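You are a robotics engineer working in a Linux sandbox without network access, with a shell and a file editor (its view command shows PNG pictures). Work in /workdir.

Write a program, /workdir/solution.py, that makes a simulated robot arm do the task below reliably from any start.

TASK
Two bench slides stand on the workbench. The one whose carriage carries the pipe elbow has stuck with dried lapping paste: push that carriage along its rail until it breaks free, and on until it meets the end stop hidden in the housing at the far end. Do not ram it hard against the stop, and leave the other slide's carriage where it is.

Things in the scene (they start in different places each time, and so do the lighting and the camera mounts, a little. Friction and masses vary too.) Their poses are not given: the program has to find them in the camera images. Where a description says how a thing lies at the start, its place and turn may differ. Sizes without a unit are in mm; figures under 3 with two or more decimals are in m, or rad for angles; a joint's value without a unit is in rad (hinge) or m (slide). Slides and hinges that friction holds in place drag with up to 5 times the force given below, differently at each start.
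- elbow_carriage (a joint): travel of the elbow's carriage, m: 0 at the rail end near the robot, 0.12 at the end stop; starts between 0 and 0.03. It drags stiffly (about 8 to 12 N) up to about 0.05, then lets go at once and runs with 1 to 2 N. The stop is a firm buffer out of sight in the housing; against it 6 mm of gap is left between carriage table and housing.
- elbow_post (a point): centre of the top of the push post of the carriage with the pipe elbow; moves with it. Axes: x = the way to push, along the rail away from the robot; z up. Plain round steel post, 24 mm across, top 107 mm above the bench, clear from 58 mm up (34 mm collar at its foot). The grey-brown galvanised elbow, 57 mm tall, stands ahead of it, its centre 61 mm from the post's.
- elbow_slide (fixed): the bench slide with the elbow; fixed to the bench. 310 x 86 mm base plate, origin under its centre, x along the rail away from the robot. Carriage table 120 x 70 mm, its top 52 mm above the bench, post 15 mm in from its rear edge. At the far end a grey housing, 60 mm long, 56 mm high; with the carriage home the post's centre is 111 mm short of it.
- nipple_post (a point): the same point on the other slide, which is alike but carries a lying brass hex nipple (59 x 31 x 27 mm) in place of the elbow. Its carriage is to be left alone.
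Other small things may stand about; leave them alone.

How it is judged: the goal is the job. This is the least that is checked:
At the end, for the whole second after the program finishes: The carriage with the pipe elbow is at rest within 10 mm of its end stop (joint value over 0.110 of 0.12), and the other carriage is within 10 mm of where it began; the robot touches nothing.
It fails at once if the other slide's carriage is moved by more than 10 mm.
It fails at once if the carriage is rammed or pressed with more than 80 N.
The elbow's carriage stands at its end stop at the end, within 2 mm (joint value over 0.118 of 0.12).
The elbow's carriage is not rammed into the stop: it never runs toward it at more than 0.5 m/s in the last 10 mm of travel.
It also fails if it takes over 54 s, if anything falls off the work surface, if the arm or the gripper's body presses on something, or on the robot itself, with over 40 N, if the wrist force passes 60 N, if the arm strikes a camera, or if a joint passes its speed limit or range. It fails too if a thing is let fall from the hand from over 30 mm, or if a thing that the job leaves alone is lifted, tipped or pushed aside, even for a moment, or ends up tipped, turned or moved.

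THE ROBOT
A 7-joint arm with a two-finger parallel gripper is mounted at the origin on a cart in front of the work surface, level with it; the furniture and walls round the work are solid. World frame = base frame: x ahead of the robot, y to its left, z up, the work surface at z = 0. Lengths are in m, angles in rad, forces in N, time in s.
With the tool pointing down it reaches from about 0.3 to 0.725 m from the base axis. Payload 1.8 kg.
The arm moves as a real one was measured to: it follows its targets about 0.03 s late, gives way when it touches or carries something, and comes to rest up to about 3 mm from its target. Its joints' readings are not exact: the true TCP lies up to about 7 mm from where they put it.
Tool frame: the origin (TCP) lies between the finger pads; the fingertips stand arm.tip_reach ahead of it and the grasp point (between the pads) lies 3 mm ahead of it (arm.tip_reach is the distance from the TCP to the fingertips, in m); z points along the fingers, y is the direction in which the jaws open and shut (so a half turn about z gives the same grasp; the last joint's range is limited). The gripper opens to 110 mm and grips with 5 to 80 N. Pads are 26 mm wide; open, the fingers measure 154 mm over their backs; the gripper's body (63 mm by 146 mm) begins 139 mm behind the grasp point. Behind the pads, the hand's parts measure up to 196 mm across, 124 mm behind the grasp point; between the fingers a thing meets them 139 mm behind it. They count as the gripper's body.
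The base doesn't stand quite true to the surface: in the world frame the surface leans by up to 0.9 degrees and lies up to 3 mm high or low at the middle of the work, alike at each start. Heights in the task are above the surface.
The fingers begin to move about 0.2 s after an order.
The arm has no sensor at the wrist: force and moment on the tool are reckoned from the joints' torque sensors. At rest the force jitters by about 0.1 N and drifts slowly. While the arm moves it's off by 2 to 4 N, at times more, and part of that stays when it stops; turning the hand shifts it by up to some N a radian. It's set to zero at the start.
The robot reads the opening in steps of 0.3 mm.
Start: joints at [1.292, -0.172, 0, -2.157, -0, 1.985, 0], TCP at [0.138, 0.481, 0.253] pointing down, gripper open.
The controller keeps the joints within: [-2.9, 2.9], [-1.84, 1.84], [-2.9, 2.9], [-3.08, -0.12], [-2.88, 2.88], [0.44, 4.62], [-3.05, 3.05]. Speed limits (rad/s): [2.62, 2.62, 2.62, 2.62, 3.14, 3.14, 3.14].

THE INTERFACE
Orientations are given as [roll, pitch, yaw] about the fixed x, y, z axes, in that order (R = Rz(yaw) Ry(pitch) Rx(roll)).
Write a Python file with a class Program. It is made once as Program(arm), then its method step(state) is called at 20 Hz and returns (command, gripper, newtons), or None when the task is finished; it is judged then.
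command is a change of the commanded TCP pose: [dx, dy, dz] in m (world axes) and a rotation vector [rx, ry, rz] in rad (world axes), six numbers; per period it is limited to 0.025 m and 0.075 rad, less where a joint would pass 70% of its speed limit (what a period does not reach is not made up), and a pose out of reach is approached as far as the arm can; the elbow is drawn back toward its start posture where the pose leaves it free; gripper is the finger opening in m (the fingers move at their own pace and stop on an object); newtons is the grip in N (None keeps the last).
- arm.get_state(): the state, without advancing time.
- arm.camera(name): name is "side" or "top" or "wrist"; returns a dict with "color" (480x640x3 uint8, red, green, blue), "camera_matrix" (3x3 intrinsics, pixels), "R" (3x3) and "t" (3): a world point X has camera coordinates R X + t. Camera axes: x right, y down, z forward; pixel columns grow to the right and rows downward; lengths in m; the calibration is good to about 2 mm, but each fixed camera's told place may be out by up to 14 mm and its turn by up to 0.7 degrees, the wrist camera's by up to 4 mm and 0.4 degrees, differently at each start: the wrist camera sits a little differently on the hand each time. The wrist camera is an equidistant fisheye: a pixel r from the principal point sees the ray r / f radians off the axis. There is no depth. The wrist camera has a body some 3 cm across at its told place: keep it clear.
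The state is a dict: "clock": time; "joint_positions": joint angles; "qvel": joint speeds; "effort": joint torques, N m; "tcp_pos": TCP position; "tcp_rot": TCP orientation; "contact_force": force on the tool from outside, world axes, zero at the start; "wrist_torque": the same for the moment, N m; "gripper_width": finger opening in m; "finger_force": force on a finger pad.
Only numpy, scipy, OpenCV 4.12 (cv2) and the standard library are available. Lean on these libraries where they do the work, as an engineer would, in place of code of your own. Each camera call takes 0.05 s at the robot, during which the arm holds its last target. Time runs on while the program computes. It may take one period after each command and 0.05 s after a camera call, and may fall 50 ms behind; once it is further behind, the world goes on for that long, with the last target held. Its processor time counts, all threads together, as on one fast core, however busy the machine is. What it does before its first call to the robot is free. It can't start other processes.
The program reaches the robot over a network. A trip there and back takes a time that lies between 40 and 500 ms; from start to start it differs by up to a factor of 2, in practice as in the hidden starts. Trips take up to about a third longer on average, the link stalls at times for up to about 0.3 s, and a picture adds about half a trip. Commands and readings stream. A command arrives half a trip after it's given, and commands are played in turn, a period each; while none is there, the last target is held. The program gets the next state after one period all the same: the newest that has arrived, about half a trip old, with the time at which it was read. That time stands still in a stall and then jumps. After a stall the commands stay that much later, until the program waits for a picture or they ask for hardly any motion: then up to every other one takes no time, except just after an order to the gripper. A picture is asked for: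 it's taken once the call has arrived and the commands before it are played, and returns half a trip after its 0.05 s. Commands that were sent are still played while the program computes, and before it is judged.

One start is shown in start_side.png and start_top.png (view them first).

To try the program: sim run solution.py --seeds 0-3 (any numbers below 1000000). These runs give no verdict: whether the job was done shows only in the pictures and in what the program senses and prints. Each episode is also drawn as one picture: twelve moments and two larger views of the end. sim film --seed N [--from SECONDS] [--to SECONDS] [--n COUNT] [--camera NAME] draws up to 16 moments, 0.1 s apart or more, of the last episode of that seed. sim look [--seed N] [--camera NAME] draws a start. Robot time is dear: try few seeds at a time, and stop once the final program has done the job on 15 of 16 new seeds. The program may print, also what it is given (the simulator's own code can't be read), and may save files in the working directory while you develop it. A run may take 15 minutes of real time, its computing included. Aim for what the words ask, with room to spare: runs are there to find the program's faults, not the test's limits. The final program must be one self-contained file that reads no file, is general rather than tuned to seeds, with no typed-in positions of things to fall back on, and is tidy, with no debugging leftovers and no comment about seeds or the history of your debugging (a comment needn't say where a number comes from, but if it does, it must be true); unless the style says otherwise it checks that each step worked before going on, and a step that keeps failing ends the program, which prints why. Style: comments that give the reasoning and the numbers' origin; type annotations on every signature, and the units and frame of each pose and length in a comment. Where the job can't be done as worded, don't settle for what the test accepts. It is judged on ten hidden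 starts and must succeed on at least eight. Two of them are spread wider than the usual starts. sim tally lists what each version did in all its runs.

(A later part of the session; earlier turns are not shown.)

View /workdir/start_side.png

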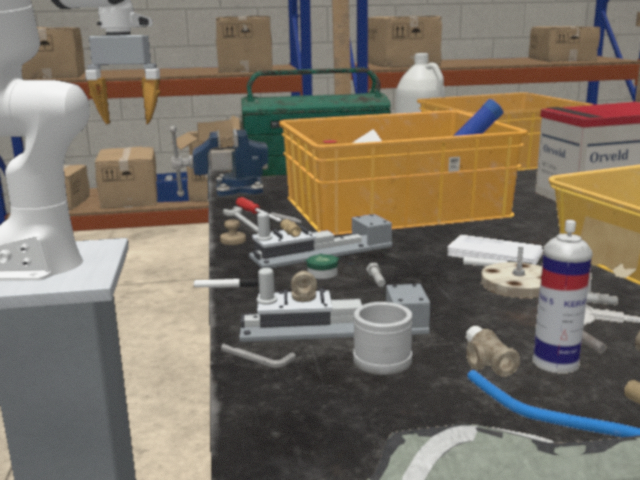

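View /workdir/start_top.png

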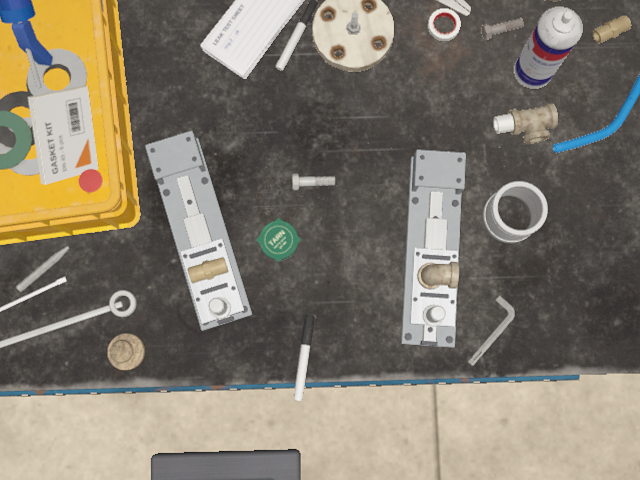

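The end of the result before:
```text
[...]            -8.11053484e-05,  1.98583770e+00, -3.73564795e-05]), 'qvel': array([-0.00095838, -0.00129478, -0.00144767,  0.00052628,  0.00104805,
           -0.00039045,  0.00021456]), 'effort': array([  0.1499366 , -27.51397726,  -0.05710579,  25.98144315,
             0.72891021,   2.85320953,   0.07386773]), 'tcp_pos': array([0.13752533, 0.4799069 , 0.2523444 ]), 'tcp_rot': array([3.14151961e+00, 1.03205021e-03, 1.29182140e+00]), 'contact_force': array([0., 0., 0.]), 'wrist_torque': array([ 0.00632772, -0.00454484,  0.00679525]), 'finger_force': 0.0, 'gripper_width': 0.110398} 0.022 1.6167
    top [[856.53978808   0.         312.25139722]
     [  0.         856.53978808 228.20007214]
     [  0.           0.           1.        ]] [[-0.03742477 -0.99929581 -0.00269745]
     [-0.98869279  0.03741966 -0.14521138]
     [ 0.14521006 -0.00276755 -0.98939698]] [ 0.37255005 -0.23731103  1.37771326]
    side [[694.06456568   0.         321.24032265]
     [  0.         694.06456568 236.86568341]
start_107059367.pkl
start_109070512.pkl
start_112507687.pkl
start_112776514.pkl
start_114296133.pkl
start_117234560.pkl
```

```bash
cd /workdir; cat > rect.py <<'E'
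import numpy as np, pickle, glob, cv2
out=[]
for f in sorted(glob.glob('data/start_*.pkl')):
    c=pickle.load(open(f,'rb'))['top']
    K,R,t=c['camera_matrix'],c['R'],c['t']
    z=0.052
    A=np.array([[0,-.001,0.80],[-.001,0,0.15],[0,0,z]])
    H=K@(R@A+np.outer(t,[0,0,1]))
    out.append(cv2.warpPerspective(c['color'][...,::-1],H,(650,550),flags=cv2.INTER_CUBIC|cv2.WARP_INVERSE_MAP))
cv2.imwrite('m.png',np.vstack([np.hstack(out[:3]),np.hstack(out[3:6])]))
E
python3 rect.py; ls pics data
```

View /workdir/m.png

```text
data:
start_107059367.pkl
start_109070512.pkl
start_112507687.pkl
start_112776514.pkl
start_114296133.pkl
start_117234560.pkl

pics:
look_1.png
look_2.png
look_3.png
look_4.png
look_5.png
look_6.png
look_7.png
look_8.png
```

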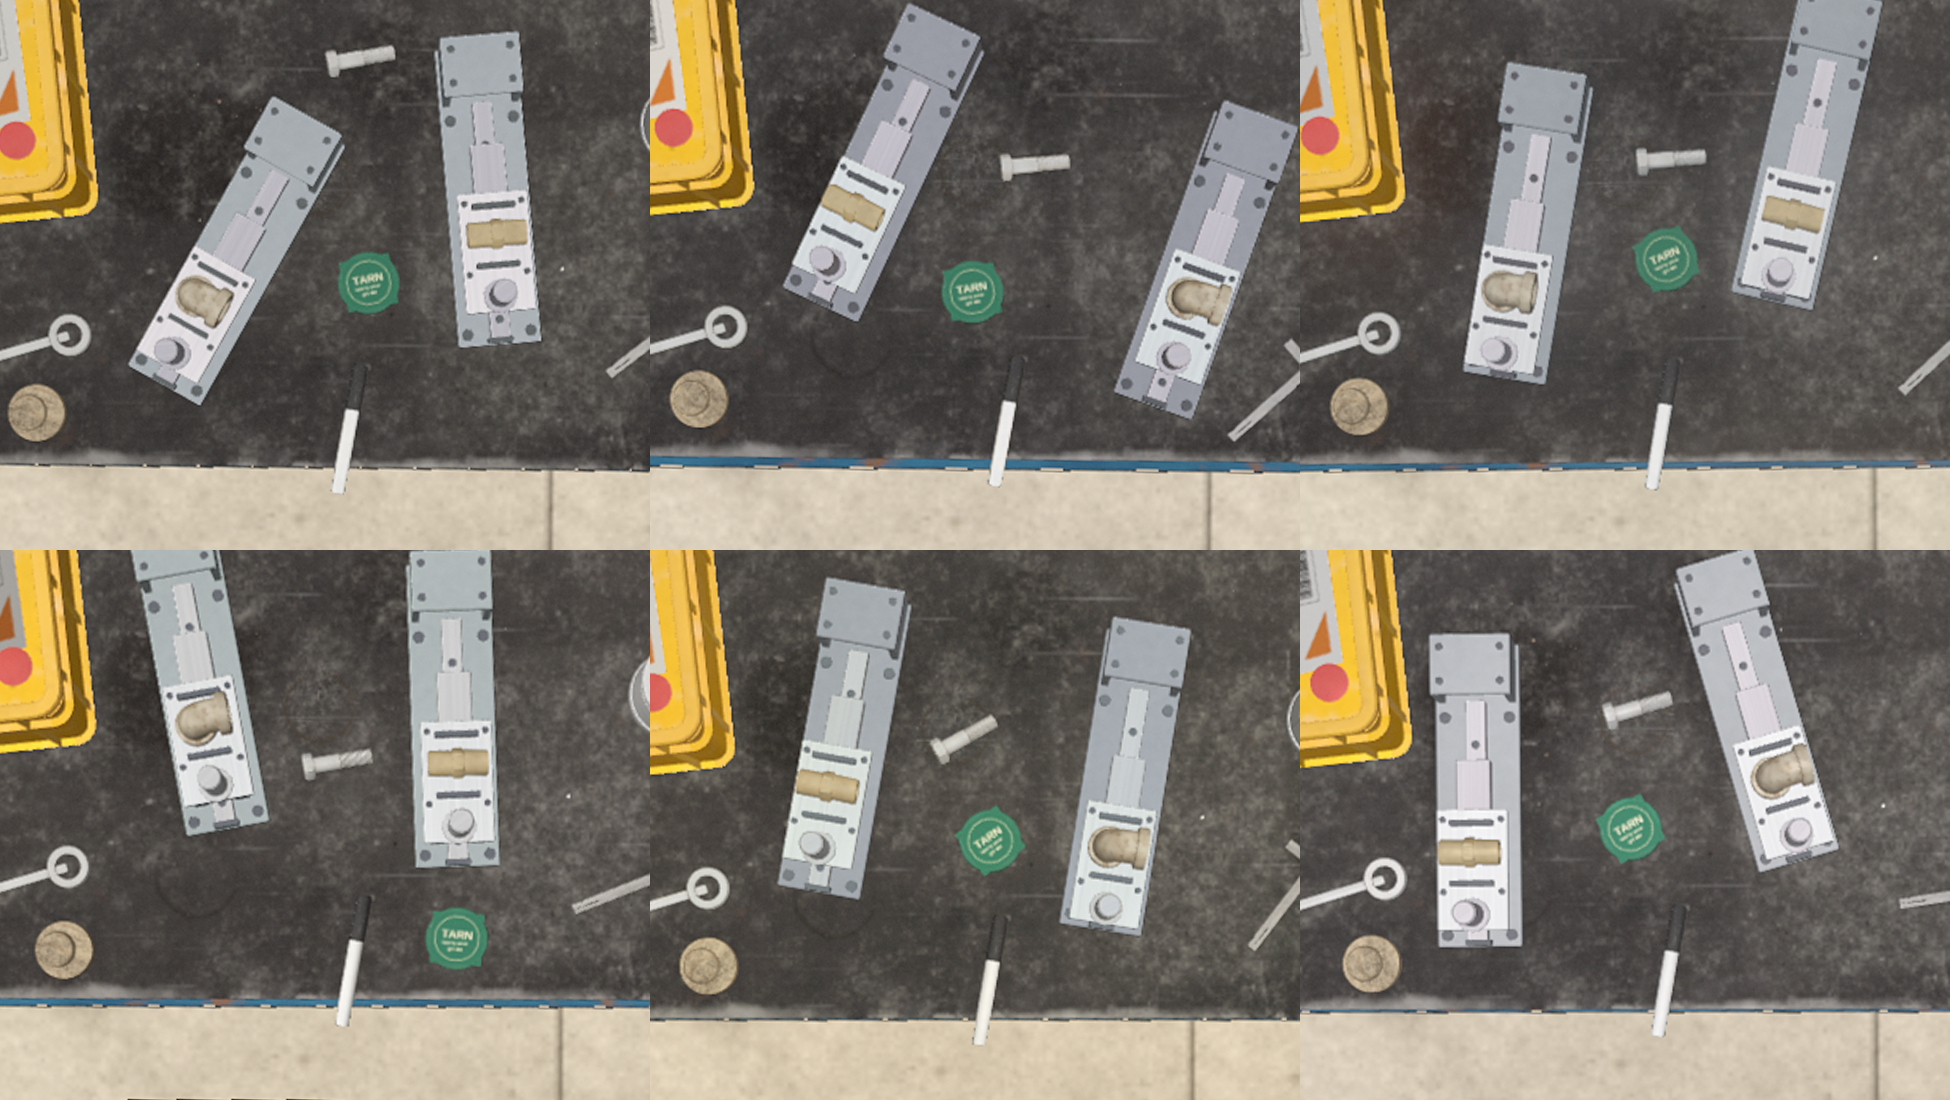

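```bash
cd /workdir; cat > vis0.py <<'E'
import numpy as np, pickle, glob, cv2, time
def project(c,P,fish):
    X=P@c['R'].T+c['t']; K=c['camera_matrix']
    if fish:
        r=np.hypot(X[...,0],X[...,1])+1e-12; s=np.arctan2(r,X[...,2])/r
    else: s=1/X[...,2]
    return np.stack([K[0,0]*X[...,0]*s+K[0,2],K[1,1]*X[...,1]*s+K[1,2]],-1)
def rectify(c,o,yaw,z,xr,yr,res,fish=False):
    x,y=np.meshgrid(np.arange(xr[0],xr[1]+res/2,res),np.arange(yr[0],yr[1]+res/2,res))
    C,S=np.cos(yaw),np.sin(yaw)
    P=np.stack([o[0]+C*x-S*y,o[1]+S*x+C*y,np.full_like(x,z)],-1)
    return cv2.remap(c['color'],project(c,P,fish).astype('f4'),None,cv2.INTER_LINEAR),P
def coarse(c):
    res=.004
    x,y=np.meshgrid(np.arange(-.172,.173,res),np.arange(-.06,.061,res))
    T=np.full(x.shape,60,'f4'); T[(abs(x)<.155)&(abs(y)<.043)]=160; T[(abs(x+.076)<.06)&(abs(y)<.035)]=190
    cand=[]
    for yaw in np.radians(np.arange(-75,76,3)):
        im,P=rectify(c,(.6,-.15),yaw,.03,(-.5,.5),(-.5,.5),res)
        s=cv2.matchTemplate(im.min(2).astype('f4'),T,cv2.TM_CCOEFF_NORMED)
        for k in range(3):
            _,m,_,(u,v)=cv2.minMaxLoc(s); cand.append((m,P[v+T.shape[0]//2,u+T.shape[1]//2,:2],yaw)); cv2.circle(s,(u,v),25,-1,-1)
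    cand.sort(key=lambda a:-a[0]); out=[]
    for a in cand:
        if all(np.linalg.norm(a[1]-b[1])>.1 for b in out): out.append(a)
    return out[:3]
if __name__=='__main__':
  ims=[]
  for f in sorted(glob.glob('data/start_*.pkl')):
    d=pickle.load(open(f,'rb')); c=d['top']; t=time.time(); o=coarse(c); print(time.time()-t,[(round(a[0],2),a[1].round(3),round(a[2],2)) for a in o])
    ims.append(np.hstack([rectify(c,a[1],a[2],.052,(-.18,.18),(-.055,.055),.0004)[0] for a in o[:2]]))
  cv2.imwrite('m.png',np.vstack(ims)[...,::-1])
  cv2.imwrite('m2.png',cv2.resize(np.hstack([d['side']['color'],d['top']['color']])[...,::-1],None,fx=1.5,fy=1.5))
E
python3 vis0.py
```

View /workdir/m.png

View /workdir/m2.png

```text
0.3762328624725342 [(0.88, array([ 0.554, -0.086]), np.float64(-0.52)), (0.84, array([ 0.618, -0.337]), np.float64(0.05)), (0.6, array([ 0.644, -0.138]), np.float64(-0.52))]
0.35310912132263184 [(0.83, array([ 0.548, -0.408]), np.float64(-0.37)), (0.83, array([ 0.644, -0.082]), np.float64(-0.42)), (0.52, array([0.328, 0.224]), np.float64(0.05))]
0.34259939193725586 [(0.85, array([ 0.584, -0.075]), np.float64(-0.16)), (0.85, array([ 0.662, -0.359]), np.float64(-0.21)), (0.57, array([0.289, 0.202]), np.float64(0.05))]
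0.3667166233062744 [(0.84, array([ 0.652, -0.303]), np.float64(0.05)), (0.8, array([ 0.691, -0.041]), np.float64(0.21)), (0.57, array([ 0.79 , -0.024]), np.float64(0.21))]
0.39551281929016113 [(0.86, array([ 0.58 , -0.325]), np.float64(-0.16)), (0.84, array([ 0.621, -0.04 ]), np.float64(-0.16)), (0.57, array([ 0.679, -0.345]), np.float64(-0.16))]
0.33864521980285645 [(0.84, array([ 0.56 , -0.026]), np.float64(0.0)), (0.83, array([ 0.65 , -0.306]), np.float64(0.26)), (0.61, array([ 0.66 , -0.022]), np.float64(0.0))]
```

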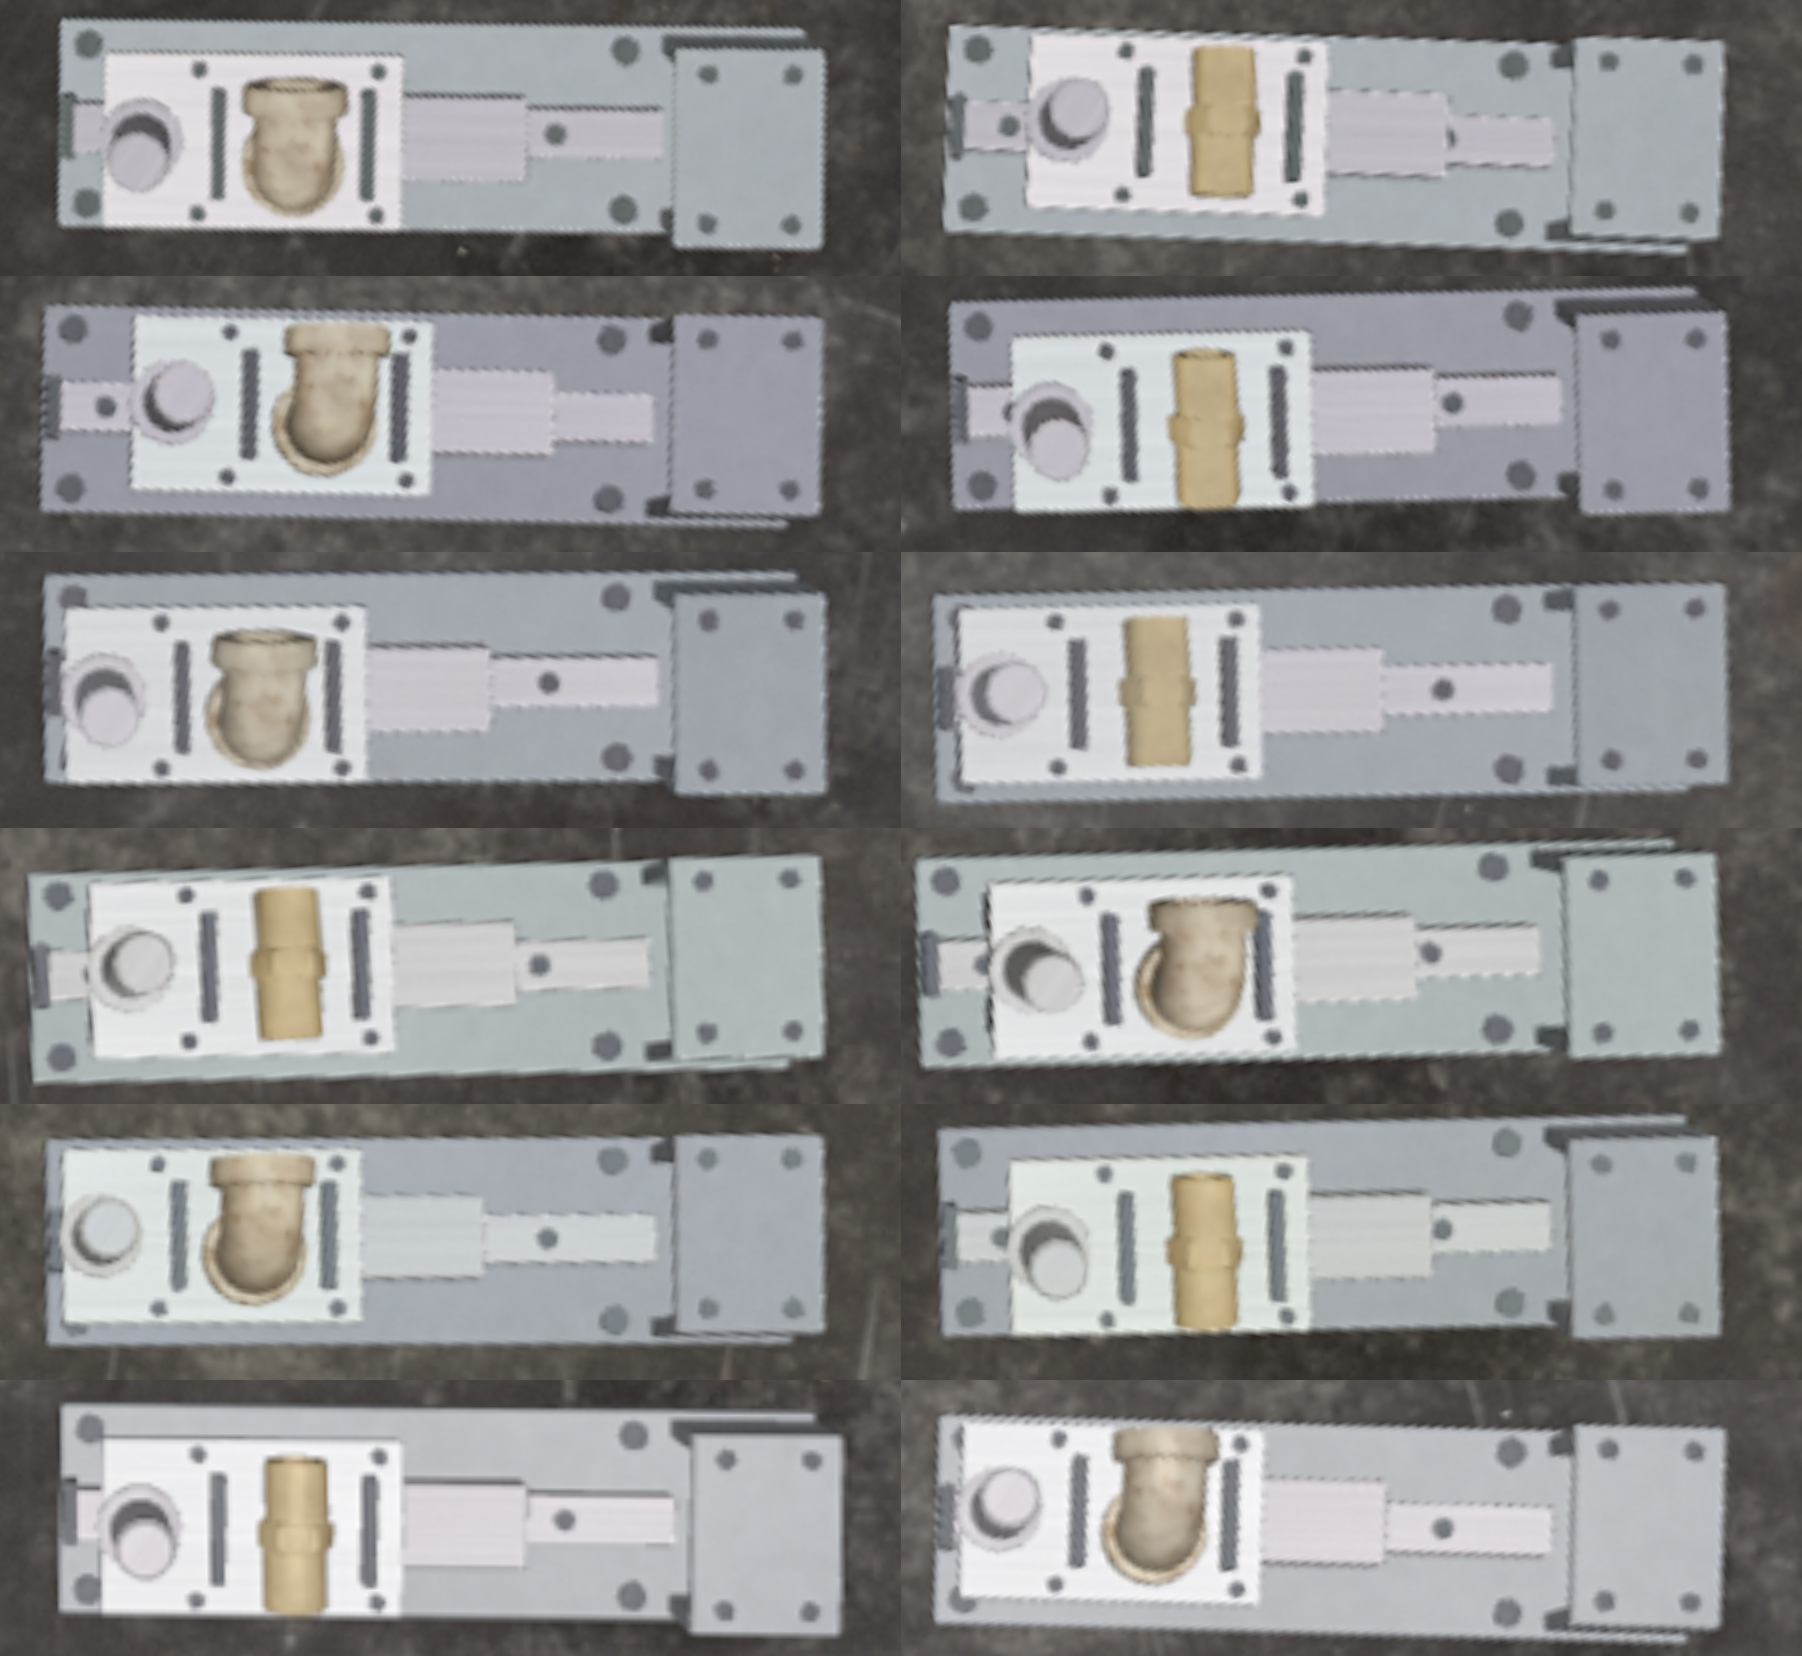

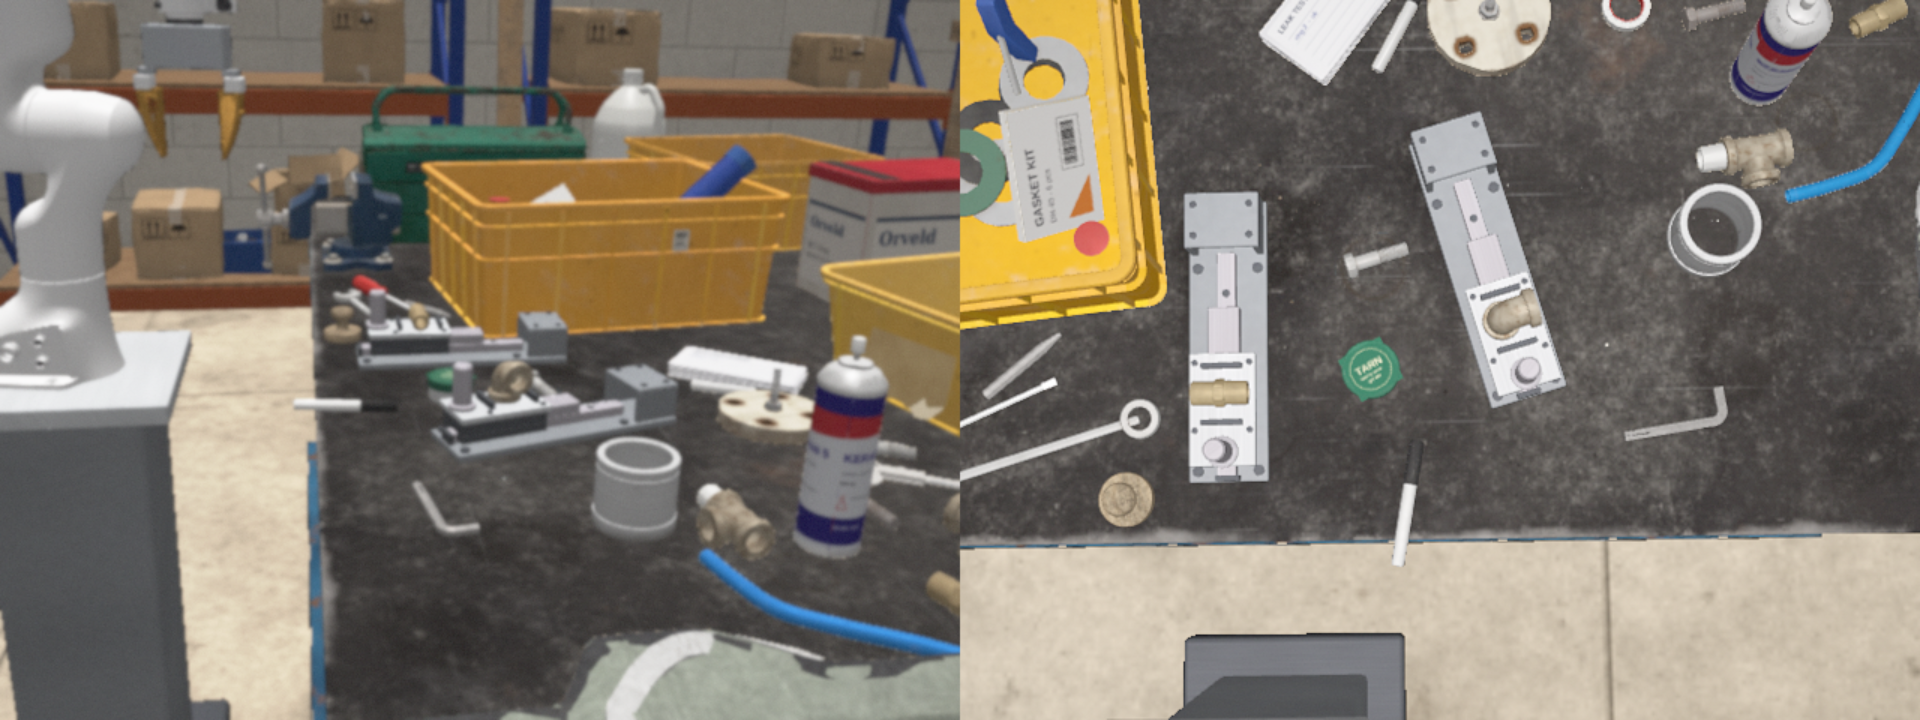

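```bash
cd /workdir; python3 -c "
import pickle,glob,cv2,numpy as np
d=pickle.load(open(sorted(glob.glob('data/start_*'))[-1],'rb'))
P=[d[n]['camera_matrix']@np.c_[d[n]['R'],d[n]['t']] for n in('side','top')]
for a,b in [((478,203),(1125-960,278)),((485,335),(1160-960,300))]:
  X=cv2.triangulatePoints(P[0],P[1],np.array(a)/1.5,np.array(b)/1.5);print((X[:3]/X[3]).ravel())
"
(sed '/^if __name__/,$d' vis0.py; cat <<'E'
from scipy.spatial.transform import Rotation as Rot
class Program:
    def __init__(s, arm):
        s.arm=arm; s.g=s.run(); s.w=0.11
    def step(s, st):
        s.st=st
        c=next(s.g,None)
        return None if c is None else (c,s.w,40)
    def move(s,p,yaw,T):
        n=int(T*20); a=np.array([np.hypot(*s.p[:2]),np.arctan2(s.p[1],s.p[0]),s.p[2],s.yaw]); b=np.array([np.hypot(*p[:2]),np.arctan2(p[1],p[0]),p[2],yaw])
        for i in range(1,n+1):
            u=(1-np.cos(np.pi*i/n))/2; r,t,z,y=a+(b-a)*u
            q=np.array([r*np.cos(t),r*np.sin(t),z]); c=np.r_[q-s.p,0,0,y-s.yaw]; s.p=q; s.yaw=y
            yield c
        for i in range(16): yield np.zeros(6)
        print(s.st['clock'],s.p.round(4),(s.st['tcp_pos']-s.p).round(4),s.st['tcp_rot'].round(3),yaw,s.st['contact_force'].round(1),s.st['gripper_width'])
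    def run(s):
        s.p=s.st['tcp_pos'].copy(); s.yaw=s.st['tcp_rot'][2]
        top=s.arm.camera('top'); o=coarse(top)[0]
        u=np.array([np.cos(o[2]),np.sin(o[2])]); L=[]
        for back,z,w,T in [(.17,.26,.008,3.5),(.17,.17,.008,1),(.15,.15,0.0,1)]:
            s.w=w
            yield from s.move(np.r_[o[1]-back*u,z],o[2],T)
            L.append((s.arm.camera('wrist'),s.st,o))
        pickle.dump((L,s.arm.camera('side')),open('data/hover.pkl','wb'))
E
) > hover.py; sim run hover.py --seeds 4
python3 -c "
import pickle,cv2,numpy as np
L,s=pickle.load(open('data/hover.pkl','rb'))
a=[l[0]['color'] for l in L]+[s['color']]
cv2.imwrite('m.png',cv2.resize(np.vstack([np.hstack(a[:2]),np.hstack(a[2:])])[...,::-1],None,fx=1.5,fy=1.5))"
```

View /workdir/m.png

```text
[0.59650929 0.04471729 0.21015943]
[ 0.61209954  0.05620533 -0.00215449]
seed 4: ran (12.71 s, 0.28 s of it while the program computed)
  peaks (forces smoothed over 0.04 s; joint_speed as a share of its limit): {'wrist_N': 2.05, 'joint_speed': 0.17}
  printed:
    5.0 [ 0.4064 -0.0013  0.26  ] [-0.0001  0.0001  0.0004] [ 3.141e+00 -1.000e-03 -5.260e-01] -0.5235987755982988 [ 2.5  4.3 -0.4] 0.008091999999999998
    7.5917 [ 0.4064 -0.0013  0.17  ] [-0.0003  0.0002  0.    ] [ 3.14  -0.    -0.525] -0.5235987755982988 [ 2.6  4.1 -0.2] 0.008091999999999998
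    10.0 [ 0.4237 -0.0113  0.15  ] [-0.0008  0.0002  0.0002] [ 3.139 -0.    -0.525] -0.5235987755982988 [2.2 3.3 0.3] 0.000578
seed 4 drawn, picture: /workdir/pics/film_7_4.png
1 run
```

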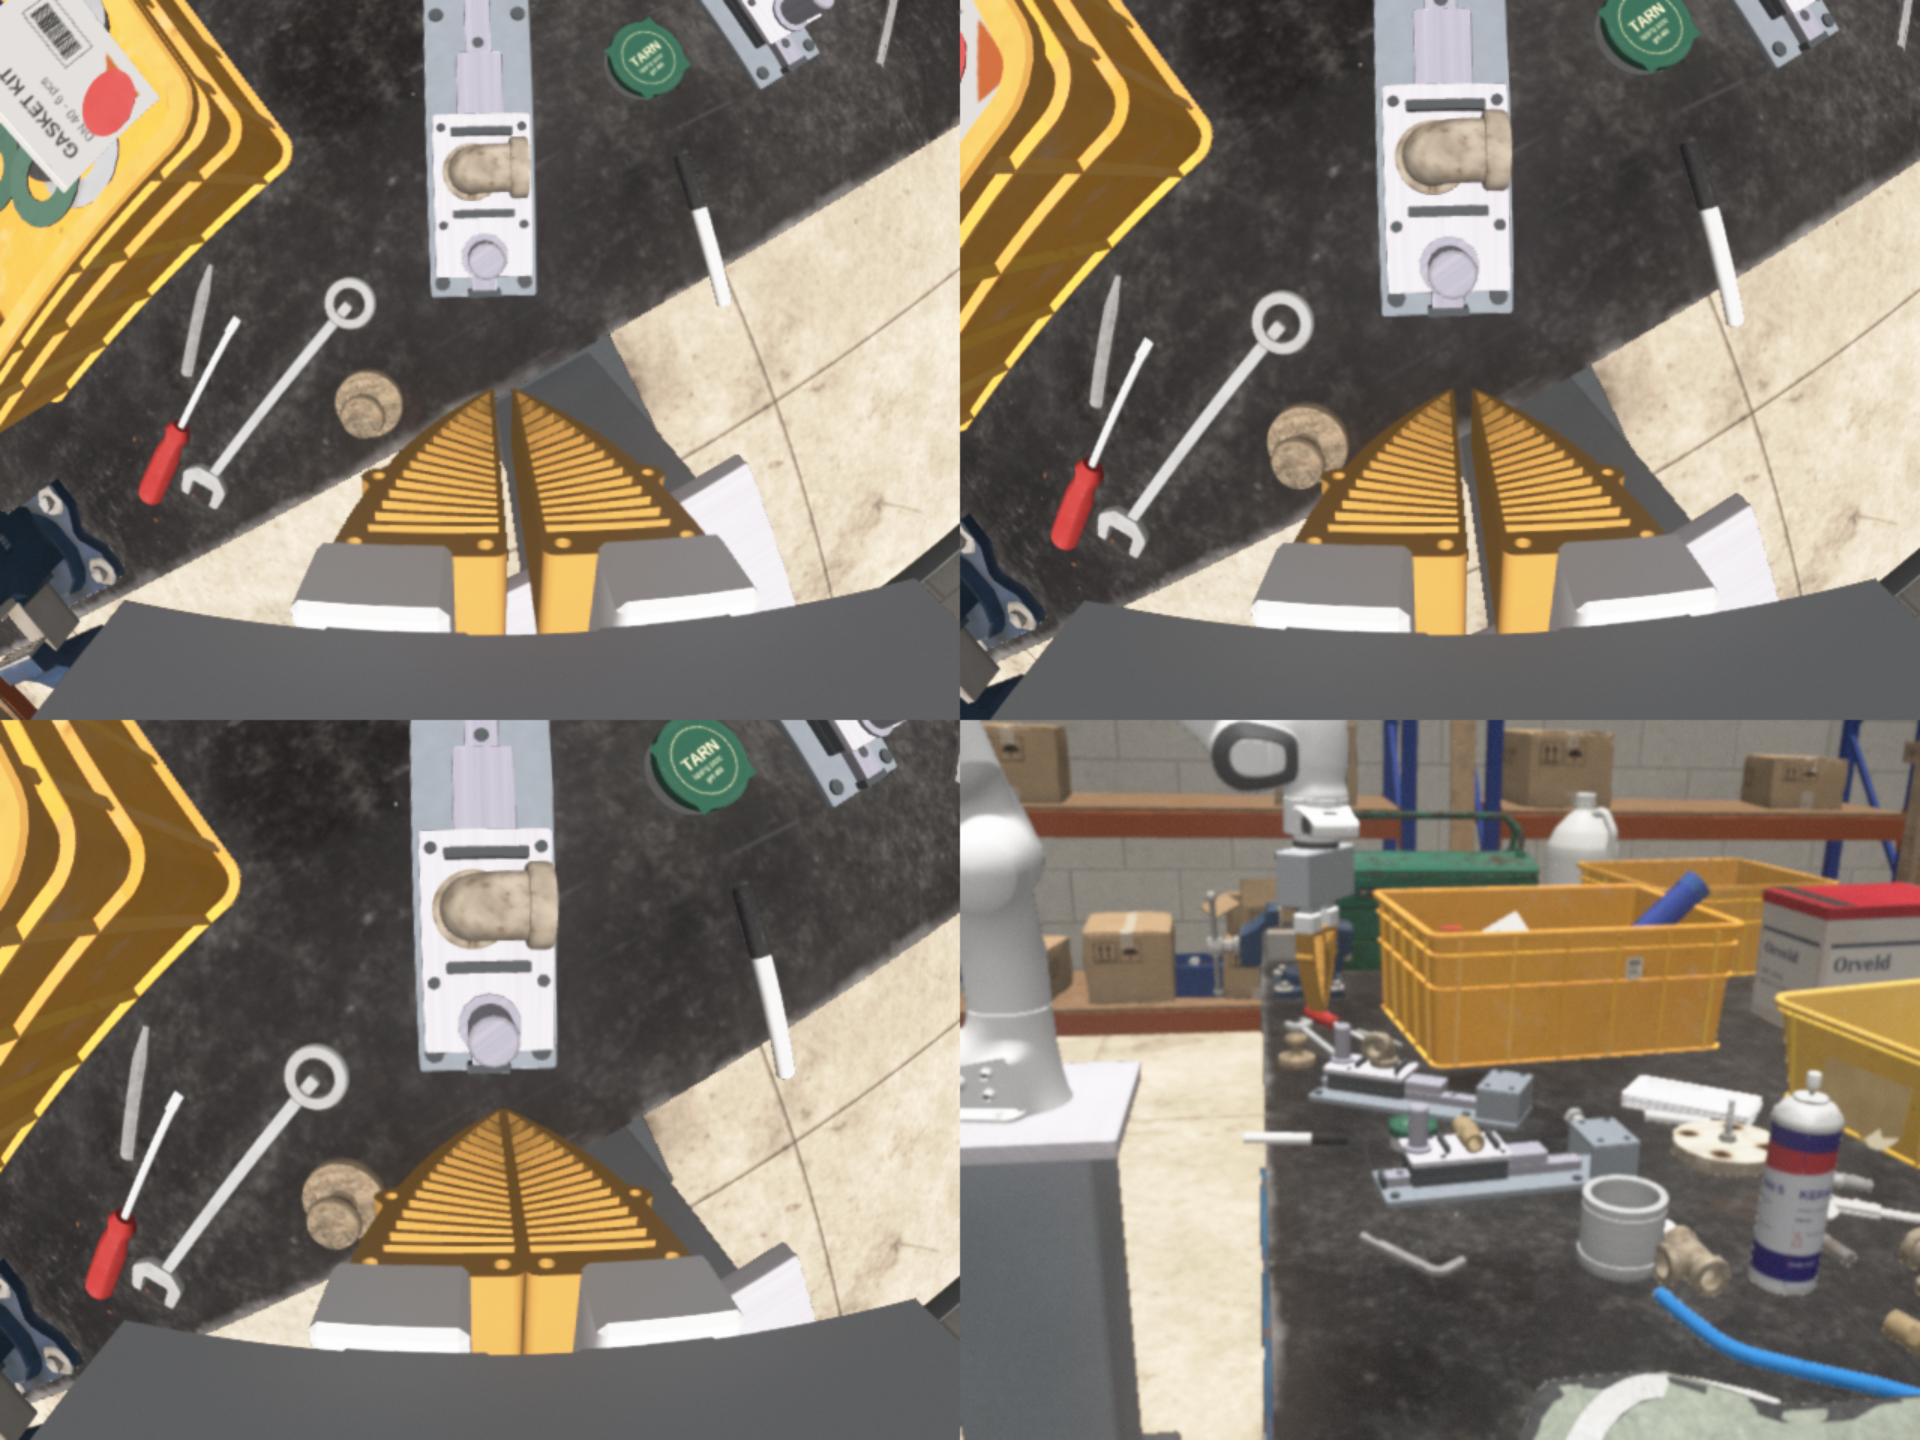

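```bash
cd /workdir; cat > solution.py <<'E'
"""Push the stuck carriage that carries the pipe elbow along its rail to the end stop.

1. The top camera finds both slides and tells the elbow from the nipple by its width.
2. From above, the wrist camera confirms the elbow and measures the rail from its screws.
3. The shut fingers go down behind the post and push it with their flat side: steadily through
   the paste, then at a creep until the force shows the stop.
4. The hand backs off and the wrist camera measures the travel; if short, the push is repeated.

Lengths are in m, angles in rad, forces in N, times in s. Frames:
world: the robot's base frame.
slide: origin on the bench under the plate's centre, x along the rail away from the robot, z up.
tool:  origin at the TCP, z along the fingers, y along the jaws' travel.
"""
from dataclasses import dataclass, replace
from typing import Any, Generator, Optional

import cv2
import numpy as np
from scipy.ndimage import maximum_filter
from scipy.optimize import least_squares
from scipy.spatial import cKDTree
from scipy.spatial.transform import Rotation

Steps = Generator[np.ndarray, None, Any]  # yields one command a period: m and rad, world axes

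PERIOD = 0.05  # s
UP = np.array([0.0, 0.0, 1.0])  # world

# The slide, from the task's description: m, slide frame.
PLATE_HALF = (0.155, 0.043)
TABLE_HALF = (0.060, 0.035)
TABLE_Z = 0.052
HOUSING_Z = 0.056
POST_TOP = 0.107
POST_RADIUS = 0.012
FULL_TRAVEL = 0.120
MEAN_START_TRAVEL = 0.015
POST_X = PLATE_HALF[0] - 0.060 - 0.111 - FULL_TRAVEL  # at no travel; housing 60 mm, post 111 short
TABLE_AHEAD = 0.045  # the table's centre, from the post's
LOAD_AHEAD = 0.061  # the elbow's centre, from the post's
LOAD_Z = 0.080  # half way up the elbow

# Dark screw heads, measured in rectified pictures: m, slide frame, the table's at no travel.
TABLE_SCREWS = np.array([[POST_X + x, y, TABLE_Z] for x in (0.023, 0.095) for y in (-0.029, 0.029)])
HOUSING_SCREWS = np.array([[x, y, HOUSING_Z] for x in (0.108, 0.142) for y in (-0.030, 0.030)])
SCREW_RADIUS = 0.0033
# m along the rail. In the pictures the elbow measures about 36 mm and the nipple about 24 mm.
ELBOW_MIN_WIDTH = 0.030

# TCP height for the survey, m, world. The wrist camera then sees the whole slide, and the
# fingertips clear the crate beside the work (210 mm, triangulated from the fixed cameras).
SURVEY_Z = 0.28
CAMERA_AHEAD = 0.085  # m, tool x: the wrist camera's told place
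# Fingertip heights, m, slide frame. Pushing, they are 18 mm over the collar and overlap the post
# by 31 mm, and the gripper's body stays above the crate's rim.
PUSH_TIP_Z = 0.076
CLEAR_TIP_Z = POST_TOP + 0.030
CONTACT_BEHIND = POST_RADIUS + 0.013  # m along the rail from TCP to post centre: half a 26 mm pad
RUN_UP = 0.015  # m of air behind the post, over twice the wrist camera's error

PUSH_SPEED = 0.015  # m/s
CREEP_SPEED = 0.004  # m/s
CREEP_ZONE = 0.012  # m of travel before the stop
STOP_FORCE = 10.0  # N over the running drag, well above the 2 to 4 N error of a moving arm
MAX_FORCE = 52.0  # N; the wrist's limit is 60
BUMP_FORCE = 12.0  # N that mean contact where the way should be free
GRIP_FORCE = 30.0  # N, keeps the fingers shut against the post
ATTEMPTS = 3


class Failure(Exception):
    """A step did not work; the message says why."""


@dataclass(frozen=True)
class Slide:
    """A slide's pose and its carriage's place."""

    origin: np.ndarray  # m, world
    yaw: float  # rad about world z, of the rail
    travel: float = MEAN_START_TRAVEL  # m along the rail

    @property
    def axes(self) -> np.ndarray:
        """The slide's axes as columns, world."""
        return Rotation.from_euler("z", self.yaw).as_matrix()

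    def to_world(self, points: np.ndarray) -> np.ndarray:
        """Points (m) from the slide frame to the world."""
        return points @ self.axes.T + self.origin

    def to_slide(self, points: np.ndarray) -> np.ndarray:
        """Points (m) from the world to the slide frame."""
        return (points - self.origin) @ self.axes


class Picture:
    """A camera's image with its calibration."""

    def __init__(self, shot: dict, fisheye: bool) -> None:
        self.shot = shot
        self.fisheye = fisheye

    def project(self, points: np.ndarray) -> np.ndarray:
        """Pixels (column, row) of points (m, world)."""
        rays = points @ np.transpose(self.shot["R"]) + self.shot["t"]
        across, depth = rays[..., :2], rays[..., 2:]
        if self.fisheye:
            radius = np.maximum(np.linalg.norm(across, axis=-1, keepdims=True), 1e-9)
            plane = across * np.arctan2(radius, depth) / radius
        else:
            plane = across / depth
        matrix = np.asarray(self.shot["camera_matrix"])
        return plane * matrix.diagonal()[:2] + matrix[:2, 2]

    def sample(self, points: np.ndarray) -> np.ndarray:
        """The colours seen at a grid of points (m, world): a view without perspective."""
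        pixels = self.project(points).astype(np.float32)
        return cv2.remap(self.shot["color"], pixels, None, cv2.INTER_LINEAR).astype(np.float32)


def level_grid(half_x: float, half_y: float, z: float, pitch: float) -> np.ndarray:
    """A level grid about a frame's z axis (all in m); x grows by column and y by row."""
    xs, ys = (np.arange(-round(h / pitch), round(h / pitch) + 1) * pitch for h in (half_x, half_y))
    x, y = np.meshgrid(xs, ys)
    return np.stack([x, y, np.full_like(x, z)], axis=-1)


def find_slides(top: Picture) -> list[Slide]:
    """Rough poses of up to two slides: a pale plate with a white table on the dark bench."""
    pitch = 0.004  # m
    height = TABLE_Z / 2  # m, world: between plate and table, to share the parallax
    x, y, _ = np.moveaxis(level_grid(PLATE_HALF[0] + 0.016, PLATE_HALF[1] + 0.016, 0, pitch), -1, 0)
    table_x = POST_X + MEAN_START_TRAVEL + TABLE_AHEAD
    # Typical grey levels; the normalised correlation depends on their contrasts only.
    model = np.full(x.shape, 60, np.float32)
    model[(abs(x) < PLATE_HALF[0]) & (abs(y) < PLATE_HALF[1])] = 160
    model[(abs(x - table_x) < TABLE_HALF[0]) & (abs(y) < TABLE_HALF[1])] = 190

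    # Search a 1.1 m square, about what the camera sees, round where its axis meets the bench.
    turn = np.asarray(top.shot["R"])
    eye = -turn.T @ top.shot["t"]  # m, world
    centre = eye - turn[2] * eye[2] / turn[2, 2]  # m, world
    grid = level_grid(0.55, 0.55, height, pitch)
    matches = []
    for yaw in np.radians(np.arange(-81, 82, 3)):  # the rails point away from the robot
        points = Slide(centre, yaw).to_world(grid)
        paleness = top.sample(points).min(axis=2)  # the weakest channel: coloured things go dark
        score = cv2.matchTemplate(paleness, model, cv2.TM_CCOEFF_NORMED)
        # Slides score 0.8 or more in the pictures, clutter up to 0.6.
        for row, column in np.argwhere((score > 0.65) & (score == maximum_filter(score, 15))):
            point = points[row + model.shape[0] // 2, column + model.shape[1] // 2]
            matches.append((score[row, column], Slide(point - height * UP, yaw)))
    slides: list[Slide] = []
    for _, slide in sorted(matches, key=lambda match: -match[0]):
        if not any(np.all(abs(known.to_slide(slide.origin)[:2]) < PLATE_HALF) for known in slides):
            slides.append(slide)
    return slides[:2]


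def load_width(picture: Picture, slide: Slide) -> float:
    """Width (m, along the rail) of the brownish or brass fitting on the table; 0 if none."""
    grid = level_grid(0.060, 0.045, LOAD_Z, 0.001) + [POST_X + slide.travel + LOAD_AHEAD, 0, 0]
    view = picture.sample(slide.to_world(grid))
    paleness = view.min(axis=2)
    white = view[paleness >= np.percentile(paleness, 85)].mean(axis=0)  # the table: the light's tint
    red, _, blue = np.moveaxis(view / np.maximum(white, 1), -1, 0)
    warm = ((red > 1.15 * blue) & (red > 0.4)).astype(np.uint8)  # the bench is darker than 0.4
    warm = cv2.morphologyEx(warm, cv2.MORPH_OPEN, np.ones((5, 5), np.uint8))
    count, labels, stats, _ = cv2.connectedComponentsWithStats(warm)
    if count < 2:
        return 0.0
    widths = (labels == 1 + stats[1:, cv2.CC_STAT_AREA].argmax()).sum(axis=1)
    return 0.001 * float(np.median(widths[widths > 0]))


def find_dots(picture: Picture, slide: Slide) -> np.ndarray:
    """Dark dots of a screw head's size, as points (m, slide frame) in the table's plane."""
    pitch = 0.0005  # m
    margin = 0.045  # m; the top camera's calibration can misplace a slide by some 30 mm
    grid = level_grid(PLATE_HALF[0] + margin, PLATE_HALF[1] + margin, TABLE_Z, pitch)
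    grey = picture.sample(slide.to_world(grid)).mean(axis=2)
    radius = np.linalg.norm(level_grid(0.0045, 0.0045, 0, pitch), axis=-1)
    model = np.clip((radius - SCREW_RADIUS) / 0.001, -1, 1).astype(np.float32)
    score = cv2.matchTemplate(grey, model, cv2.TM_CCOEFF_NORMED)
    rows, columns = np.nonzero((score > 0.7) & (score == maximum_filter(score, len(model))))
    return grid[rows + len(model) // 2, columns + len(model) // 2]


def match_screws(dots: np.ndarray, screws: np.ndarray) -> tuple[np.ndarray, np.ndarray]:
    """Shift a pattern of screws onto the dots; returns the pairs that meet (m, slide frame)."""
    tolerance = 0.005  # m: 3 degrees of turn over the pattern's diagonal
    shifts = (dots[:, None, :2] - screws[None, :, :2]).reshape(-1, 2)
    shifts = shifts[np.linalg.norm(shifts, axis=1) < 0.055]  # m: calibration plus unknown travel
    if len(shifts) == 0:
        return screws[:0], dots[:0]
    misses, nearest = cKDTree(dots[:, :2]).query(screws[None, :, :2] + shifts[:, None])
    # Where only one pair of screws is in view it fits twice: the smaller shift wins.
    cost = np.minimum(misses, tolerance).sum(axis=1) + 0.03 * np.linalg.norm(shifts, axis=1)
    best = cost.argmin()
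    met = misses[best] < tolerance
    return screws[met], dots[nearest[best, met]]


def measure_slide(wrist: Picture, guess: Slide, with_housing: bool) -> Optional[Slide]:
    """Fit the slide to its screws, or None if they aren't seen well.

    The pattern's size gives the height. The housing is needed for the travel and for a good
    heading, so without it these two are kept from the guess.
    """
    dots = find_dots(wrist, guess)
    table, table_dots = match_screws(dots, TABLE_SCREWS + [guess.travel, 0, 0])
    housing, housing_dots = match_screws(dots if with_housing else dots[:0], HOUSING_SCREWS)
    if len(table) < 3 or (with_housing and len(housing) < 3):
        return None
    seen = wrist.project(guess.to_world(np.vstack([table_dots, housing_dots])))

    def changed(change: np.ndarray) -> Slide:
        """The guess, shifted (m, world) and, with the housing, turned (rad) and run on (m)."""
        turn, run = change[3:] if with_housing else (0.0, 0.0)
        return Slide(guess.origin + change[:3], guess.yaw + turn, guess.travel + run)

    def misfit(change: np.ndarray) -> np.ndarray:
        """Pixels between where the screws would be and where they are."""
        slide = changed(change)
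        screws = np.vstack([table + [slide.travel - guess.travel, 0, 0], housing])
        return (wrist.project(slide.to_world(screws)) - seen).ravel()

    fit = least_squares(misfit, np.zeros(5 if with_housing else 3), method="lm")
    slide = changed(fit.x)
    # The bench's lean and the arm's error together stay within 20 mm of height.
    return slide if abs(fit.fun).max() < 2.0 and abs(slide.origin[2]) < 0.020 else None


class Program:
    """The job is written as a generator of commands, which step() plays."""

    def __init__(self, arm: Any) -> None:
        self.arm = arm
        self.state = arm.get_state()
        # Readings come late, so the commanded pose (m and rotation, world) is tracked here.
        self.target = np.array(self.state["tcp_pos"], float)
        self.attitude = Rotation.from_euler("xyz", self.state["tcp_rot"])
        self.steps = self.job()

    def step(self, state: dict) -> Optional[tuple[np.ndarray, float, float]]:
        """One period: a change of pose (m and rad, world), with the fingers shut throughout."""
        self.state = state
        command = next(self.steps, None)
        return None if command is None else (command, 0.0, GRIP_FORCE)

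    def job(self) -> Steps:
        """Find the slide, then push and check until its carriage is seen to be home."""
        try:
            slide = yield from self.find_elbow_slide()
            for _ in range(ATTEMPTS):
                slide = yield from self.line_up(slide)
                trouble = yield from self.descend(slide)
                if trouble is None:
                    trouble = yield from self.push(slide)
                yield from self.withdraw(slide)
                slide, _ = yield from self.survey(slide)
                print(f"Carriage at {slide.travel * 1000:.1f} of 120 mm; {trouble or 'stop felt'}.")
                if trouble is None and slide.travel > FULL_TRAVEL - 0.0015:
                    return
            raise Failure(f"the carriage is not home after {ATTEMPTS} pushes")
        except Failure as failure:
            print(f"Giving up: {failure}.")

    def find_elbow_slide(self) -> Steps:
        """Returns the slide that the wrist camera confirms as the elbow's, likeliest first."""
        for _ in range(ATTEMPTS):
            top = Picture(self.arm.camera("top"), fisheye=False)
            slides = find_slides(top)
            if len(slides) == 2:
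                break
        for guess in sorted(slides, key=lambda slide: -load_width(top, slide)):
            slide, wrist = yield from self.survey(guess)
            if load_width(wrist, slide) > ELBOW_MIN_WIDTH:
                return slide
        raise Failure(f"{len(slides)} slides found, none with the elbow")

    def survey(self, guess: Slide) -> Steps:
        """Measure a slide from high above; returns it and the picture."""
        for shift in (0.0, 0.030, -0.030):  # m along the rail, in case an end is out of view
            place = guess.to_world(np.array([0.005 + shift - CAMERA_AHEAD, 0, 0]))
            yield from self.move(np.append(place[:2], SURVEY_Z), guess.yaw)
            wrist = yield from self.look()
            slide = measure_slide(wrist, guess, with_housing=True)
            if slide is not None:
                return slide, wrist
        raise Failure("the wrist camera can't make out the slide's screws")

    def behind_post(self, slide: Slide, tip_z: float) -> np.ndarray:
        """TCP (m, world) a run-up behind the post, the fingertips at tip_z (m, slide frame)."""
        x = POST_X + slide.travel - CONTACT_BEHIND - RUN_UP
        return slide.to_world(np.array([x, 0, tip_z + self.arm.tip_reach]))

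    def line_up(self, guess: Slide) -> Steps:
        """Hover behind the post; returns the slide seen from there, where the arm's error cancels."""
        yield from self.move(self.behind_post(guess, CLEAR_TIP_Z), guess.yaw)
        for _ in range(ATTEMPTS):
            slide = measure_slide((yield from self.look()), guess, with_housing=False)
            if slide is not None:
                return slide
        raise Failure("the wrist camera lost the carriage on the way down")

    def descend(self, slide: Slide) -> Steps:
        """Lower the fingers behind the post; returns what went wrong, or None."""
        yield from self.move(self.behind_post(slide, CLEAR_TIP_Z - 0.015), slide.yaw)
        goal = self.behind_post(slide, PUSH_TIP_Z)
        zero = self.state["contact_force"]
        for point in np.linspace(self.target, goal, 30):
            if np.linalg.norm(self.state["contact_force"] - zero) > BUMP_FORCE:
                return "the fingers met something on the way down"
            yield self.command(point, self.attitude)
        yield from self.settle()
        return None

    def push(self, slide: Slide) -> Steps:
        """Push the post until the stop is felt; returns what went wrong, or None."""
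        ahead = slide.axes[:, 0]
        zero = self.state["contact_force"]
        drags = []
        while True:
            force = float((zero - self.state["contact_force"]) @ ahead)
            travel, ordered = (slide.to_slide(tcp)[0] + CONTACT_BEHIND - POST_X
                               for tcp in (self.state["tcp_pos"], self.target))
            if np.linalg.norm(self.state["contact_force"] - zero) > MAX_FORCE:
                return "the push took too much force"
            if 0.075 < travel < FULL_TRAVEL - CREEP_ZONE:
                drags.append(force)
            if travel > FULL_TRAVEL - CREEP_ZONE and force > np.median(drags or [0]) + STOP_FORCE:
                return None
            if ordered > FULL_TRAVEL + 0.025:
                return "no stop was felt"
            speed = PUSH_SPEED if ordered < FULL_TRAVEL - CREEP_ZONE else CREEP_SPEED
            yield self.command(self.target + speed * PERIOD * ahead, self.attitude)

    def withdraw(self, slide: Slide) -> Steps:
        """Ease off the post, so that the buffer doesn't throw the carriage back, then rise."""
        for point in np.linspace(self.target, self.target - 0.015 * slide.axes[:, 0], 30):
            yield self.command(point, self.attitude)
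        yield from self.move(self.target + (CLEAR_TIP_Z - PUSH_TIP_Z) * UP, slide.yaw)

    def look(self) -> Steps:
        """Returns a wrist picture taken at rest."""
        yield from self.settle()
        return Picture(self.arm.camera("wrist"), fisheye=True)

    def settle(self) -> Steps:
        """Hold until the readings show the arm at rest at its target."""
        for _ in range(round(3.0 / PERIOD)):
            miss = np.linalg.norm(self.state["tcp_pos"] - self.target)
            if miss < 0.006 and abs(self.state["qvel"]).max() < 0.015:
                return
            yield np.zeros(6)
        raise Failure(f"the arm does not come to rest at its target ({miss * 1000:.0f} mm off)")

    def move(self, goal: np.ndarray, yaw: float) -> Steps:
        """Go smoothly to goal (m, world), fingers down and tool x at yaw (rad, world).

        The path is straight in cylinder coordinates, so a long one swings round the base.
        """
        start, end = (np.array([np.hypot(p[0], p[1]), np.arctan2(p[1], p[0]), p[2]])
                      for p in (self.target, goal))
        attitude = self.attitude
        turn = (Rotation.from_euler("xyz", [np.pi, 0, yaw]) * attitude.inv()).as_rotvec()
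        duration = 0.4 + max(np.linalg.norm(goal - self.target) / 0.3, np.linalg.norm(turn) / 0.8)
        for phase in np.linspace(0, np.pi, round(duration / PERIOD) + 1)[1:]:
            share = (1 - np.cos(phase)) / 2
            radius, bearing, z = start + share * (end - start)
            point = np.array([radius * np.cos(bearing), radius * np.sin(bearing), z])
            yield self.command(point, Rotation.from_rotvec(share * turn) * attitude)

    def command(self, point: np.ndarray, attitude: Rotation) -> np.ndarray:
        """The command that takes the commanded pose to point (m, world) and attitude (world)."""
        change = np.append(point - self.target, (attitude * self.attitude.inv()).as_rotvec())
        self.target, self.attitude = point, attitude
        return change
E
cat > wrap.txt <<'E'

import pickle as _pk
_P=Program
class _Arm:
    def __init__(s,a): s.a=a; s.tip_reach=a.tip_reach; s.shots=[]
    def get_state(s): return s.a.get_state()
    def camera(s,n):
        c=s.a.camera(n); s.shots.append((n,c,s.p.state)); return c
_ms=measure_slide; _M=[]
def measure_slide(w,g,with_housing):
    r=_ms(w,g,with_housing); _M.append((w.shot,(g.origin,g.yaw,g.travel),with_housing,r and (r.origin,r.yaw,r.travel)))
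    print('  meas',r and (r.origin.round(4),round(float(r.yaw),4),round(float(r.travel),4))); return r
_lw=load_width
def load_width(p,s):
    r=_lw(p,s); print('  width',round(r,4),end=''); return r
class Program(_P):
    def __init__(s,arm):
        a=_Arm(arm); a.p=s; s.log=[]; super().__init__(a)
    def step(s,st):
        r=super().step(st)
        g=s.steps.gi_yieldfrom
        s.log.append((st,s.target.copy(),g.__name__ if g else ''))
        if r is None:
            k=int(s.arm.shots[0][1]['color'].astype(int).sum()); print('  log',k)
            _pk.dump((s.log,s.arm.shots,_M),open('data/run_%d.pkl'%k,'wb'))
        return r
E
cat > plot.py <<'E'
import pickle,sys,re,numpy as np,cv2
ks=re.findall(r'log (\d+)',open('last.txt').read()); rows=[]
for k in ks:
    log,shots,M=pickle.load(open(f'data/run_{k}.pkl','rb'))
    o,yaw,q=[m[3] for m in M if not m[2] and m[3]][0]; u=np.array([np.cos(yaw),np.sin(yaw),0]); v=np.array([-u[1],u[0],0])
    L=[l for l in log if l[2] in('push','withdraw')]; z=L[0][0]['contact_force']
    t=np.arange(len(L))*.05; F=np.array([z-l[0]['contact_force'] for l in L]); P=np.array([l[0]['tcp_pos']-o for l in L]); T=np.array([l[1]-o for l in L])
    im=np.full((480,1100,3),255,'u1')
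    Y=lambda a:(400-a*5.5)
    for a in range(-10,71,10): cv2.line(im,(0,int(Y(a))),(1100,int(Y(a))),(210,)*3); cv2.putText(im,str(a),(0,int(Y(a))),0,.4,(0,0,0))
    for a in range(0,40): cv2.line(im,(a*40,0),(a*40,480),(230,)*3)
    for y,c in[(F@u,(0,0,255)),(F@v,(0,160,0)),(F[:,2],(255,0,0)),((P@u+.161)*500,(0,0,0)),((T@u+.161)*500,(150,150,150)),(P@v*1000,(200,0,200)),((P[:,2]-T[:,2])*1000,(200,200,0))]:
        cv2.polylines(im,[np.c_[t*40,Y(y)].astype('i4')],0,c,1,cv2.LINE_AA)
    rows.append(im)
    if len(sys.argv)>1:
        for i in range(0,len(L),4): print(round(L[i][0]['clock'],2),round((P[i]@u+.161)*1000,1),round((T[i]@u+.161)*1000,1),(F[i]@u).round(1))
if len(rows)>1:
    rows+= [rows[0]*0]*(len(rows)%2); rows=[np.hstack(rows[i:i+2]) for i in range(0,len(rows),2)]
cv2.imwrite('m.png',np.vstack(rows))
E
python3 -c "
from solution import *
import pickle,glob,time
for f in sorted(glob.glob('data/start*')):
    p=Picture(pickle.load(open(f,'rb'))['top'],False); t=time.time(); S=find_slides(p); print(time.time()-t,[(load_width(p,s),s.origin.round(3)) for s in S])
L,_=pickle.load(open('data/hover.pkl','rb'))
for c,st,o in L:
    p=Picture(c,True); s=measure_slide(p,Slide(np.r_[o[1],0],o[2]),False); print(s,s and load_width(p,s))
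"
```

```text
0.671811580657959 [(0.036000000000000004, array([ 0.554, -0.086,  0.   ])), (0.025, array([ 0.62 , -0.339, -0.   ]))]
0.665673017501831 [(0.024, array([ 0.646, -0.082,  0.   ])), (0.037, array([ 0.549, -0.409,  0.   ]))]
0.6390891075134277 [(0.035500000000000004, array([ 0.585, -0.075,  0.   ])), (0.024, array([ 0.661, -0.361, -0.   ]))]
0.6427278518676758 [(0.025, array([ 0.654, -0.301, -0.   ])), (0.039, array([ 0.694, -0.043, -0.   ]))]
0.851146936416626 [(0.036000000000000004, array([ 0.58 , -0.327,  0.   ])), (0.025, array([ 0.621, -0.042,  0.   ]))]
0.9281303882598877 [(0.024, array([ 0.568, -0.023,  0.   ])), (0.036000000000000004, array([ 0.651, -0.304,  0.   ]))]
Slide(origin=array([ 0.56406033, -0.08474782,  0.00308738]), yaw=np.float64(-0.5235987755982988), travel=0.015) 0.035
Slide(origin=array([ 0.56424648, -0.08640723,  0.00359191]), yaw=np.float64(-0.5235987755982988), travel=0.015) 0.035500000000000004
Slide(origin=array([ 0.56423728, -0.08681883,  0.00387284]), yaw=np.float64(-0.5235987755982988), travel=0.015) 0.035
```

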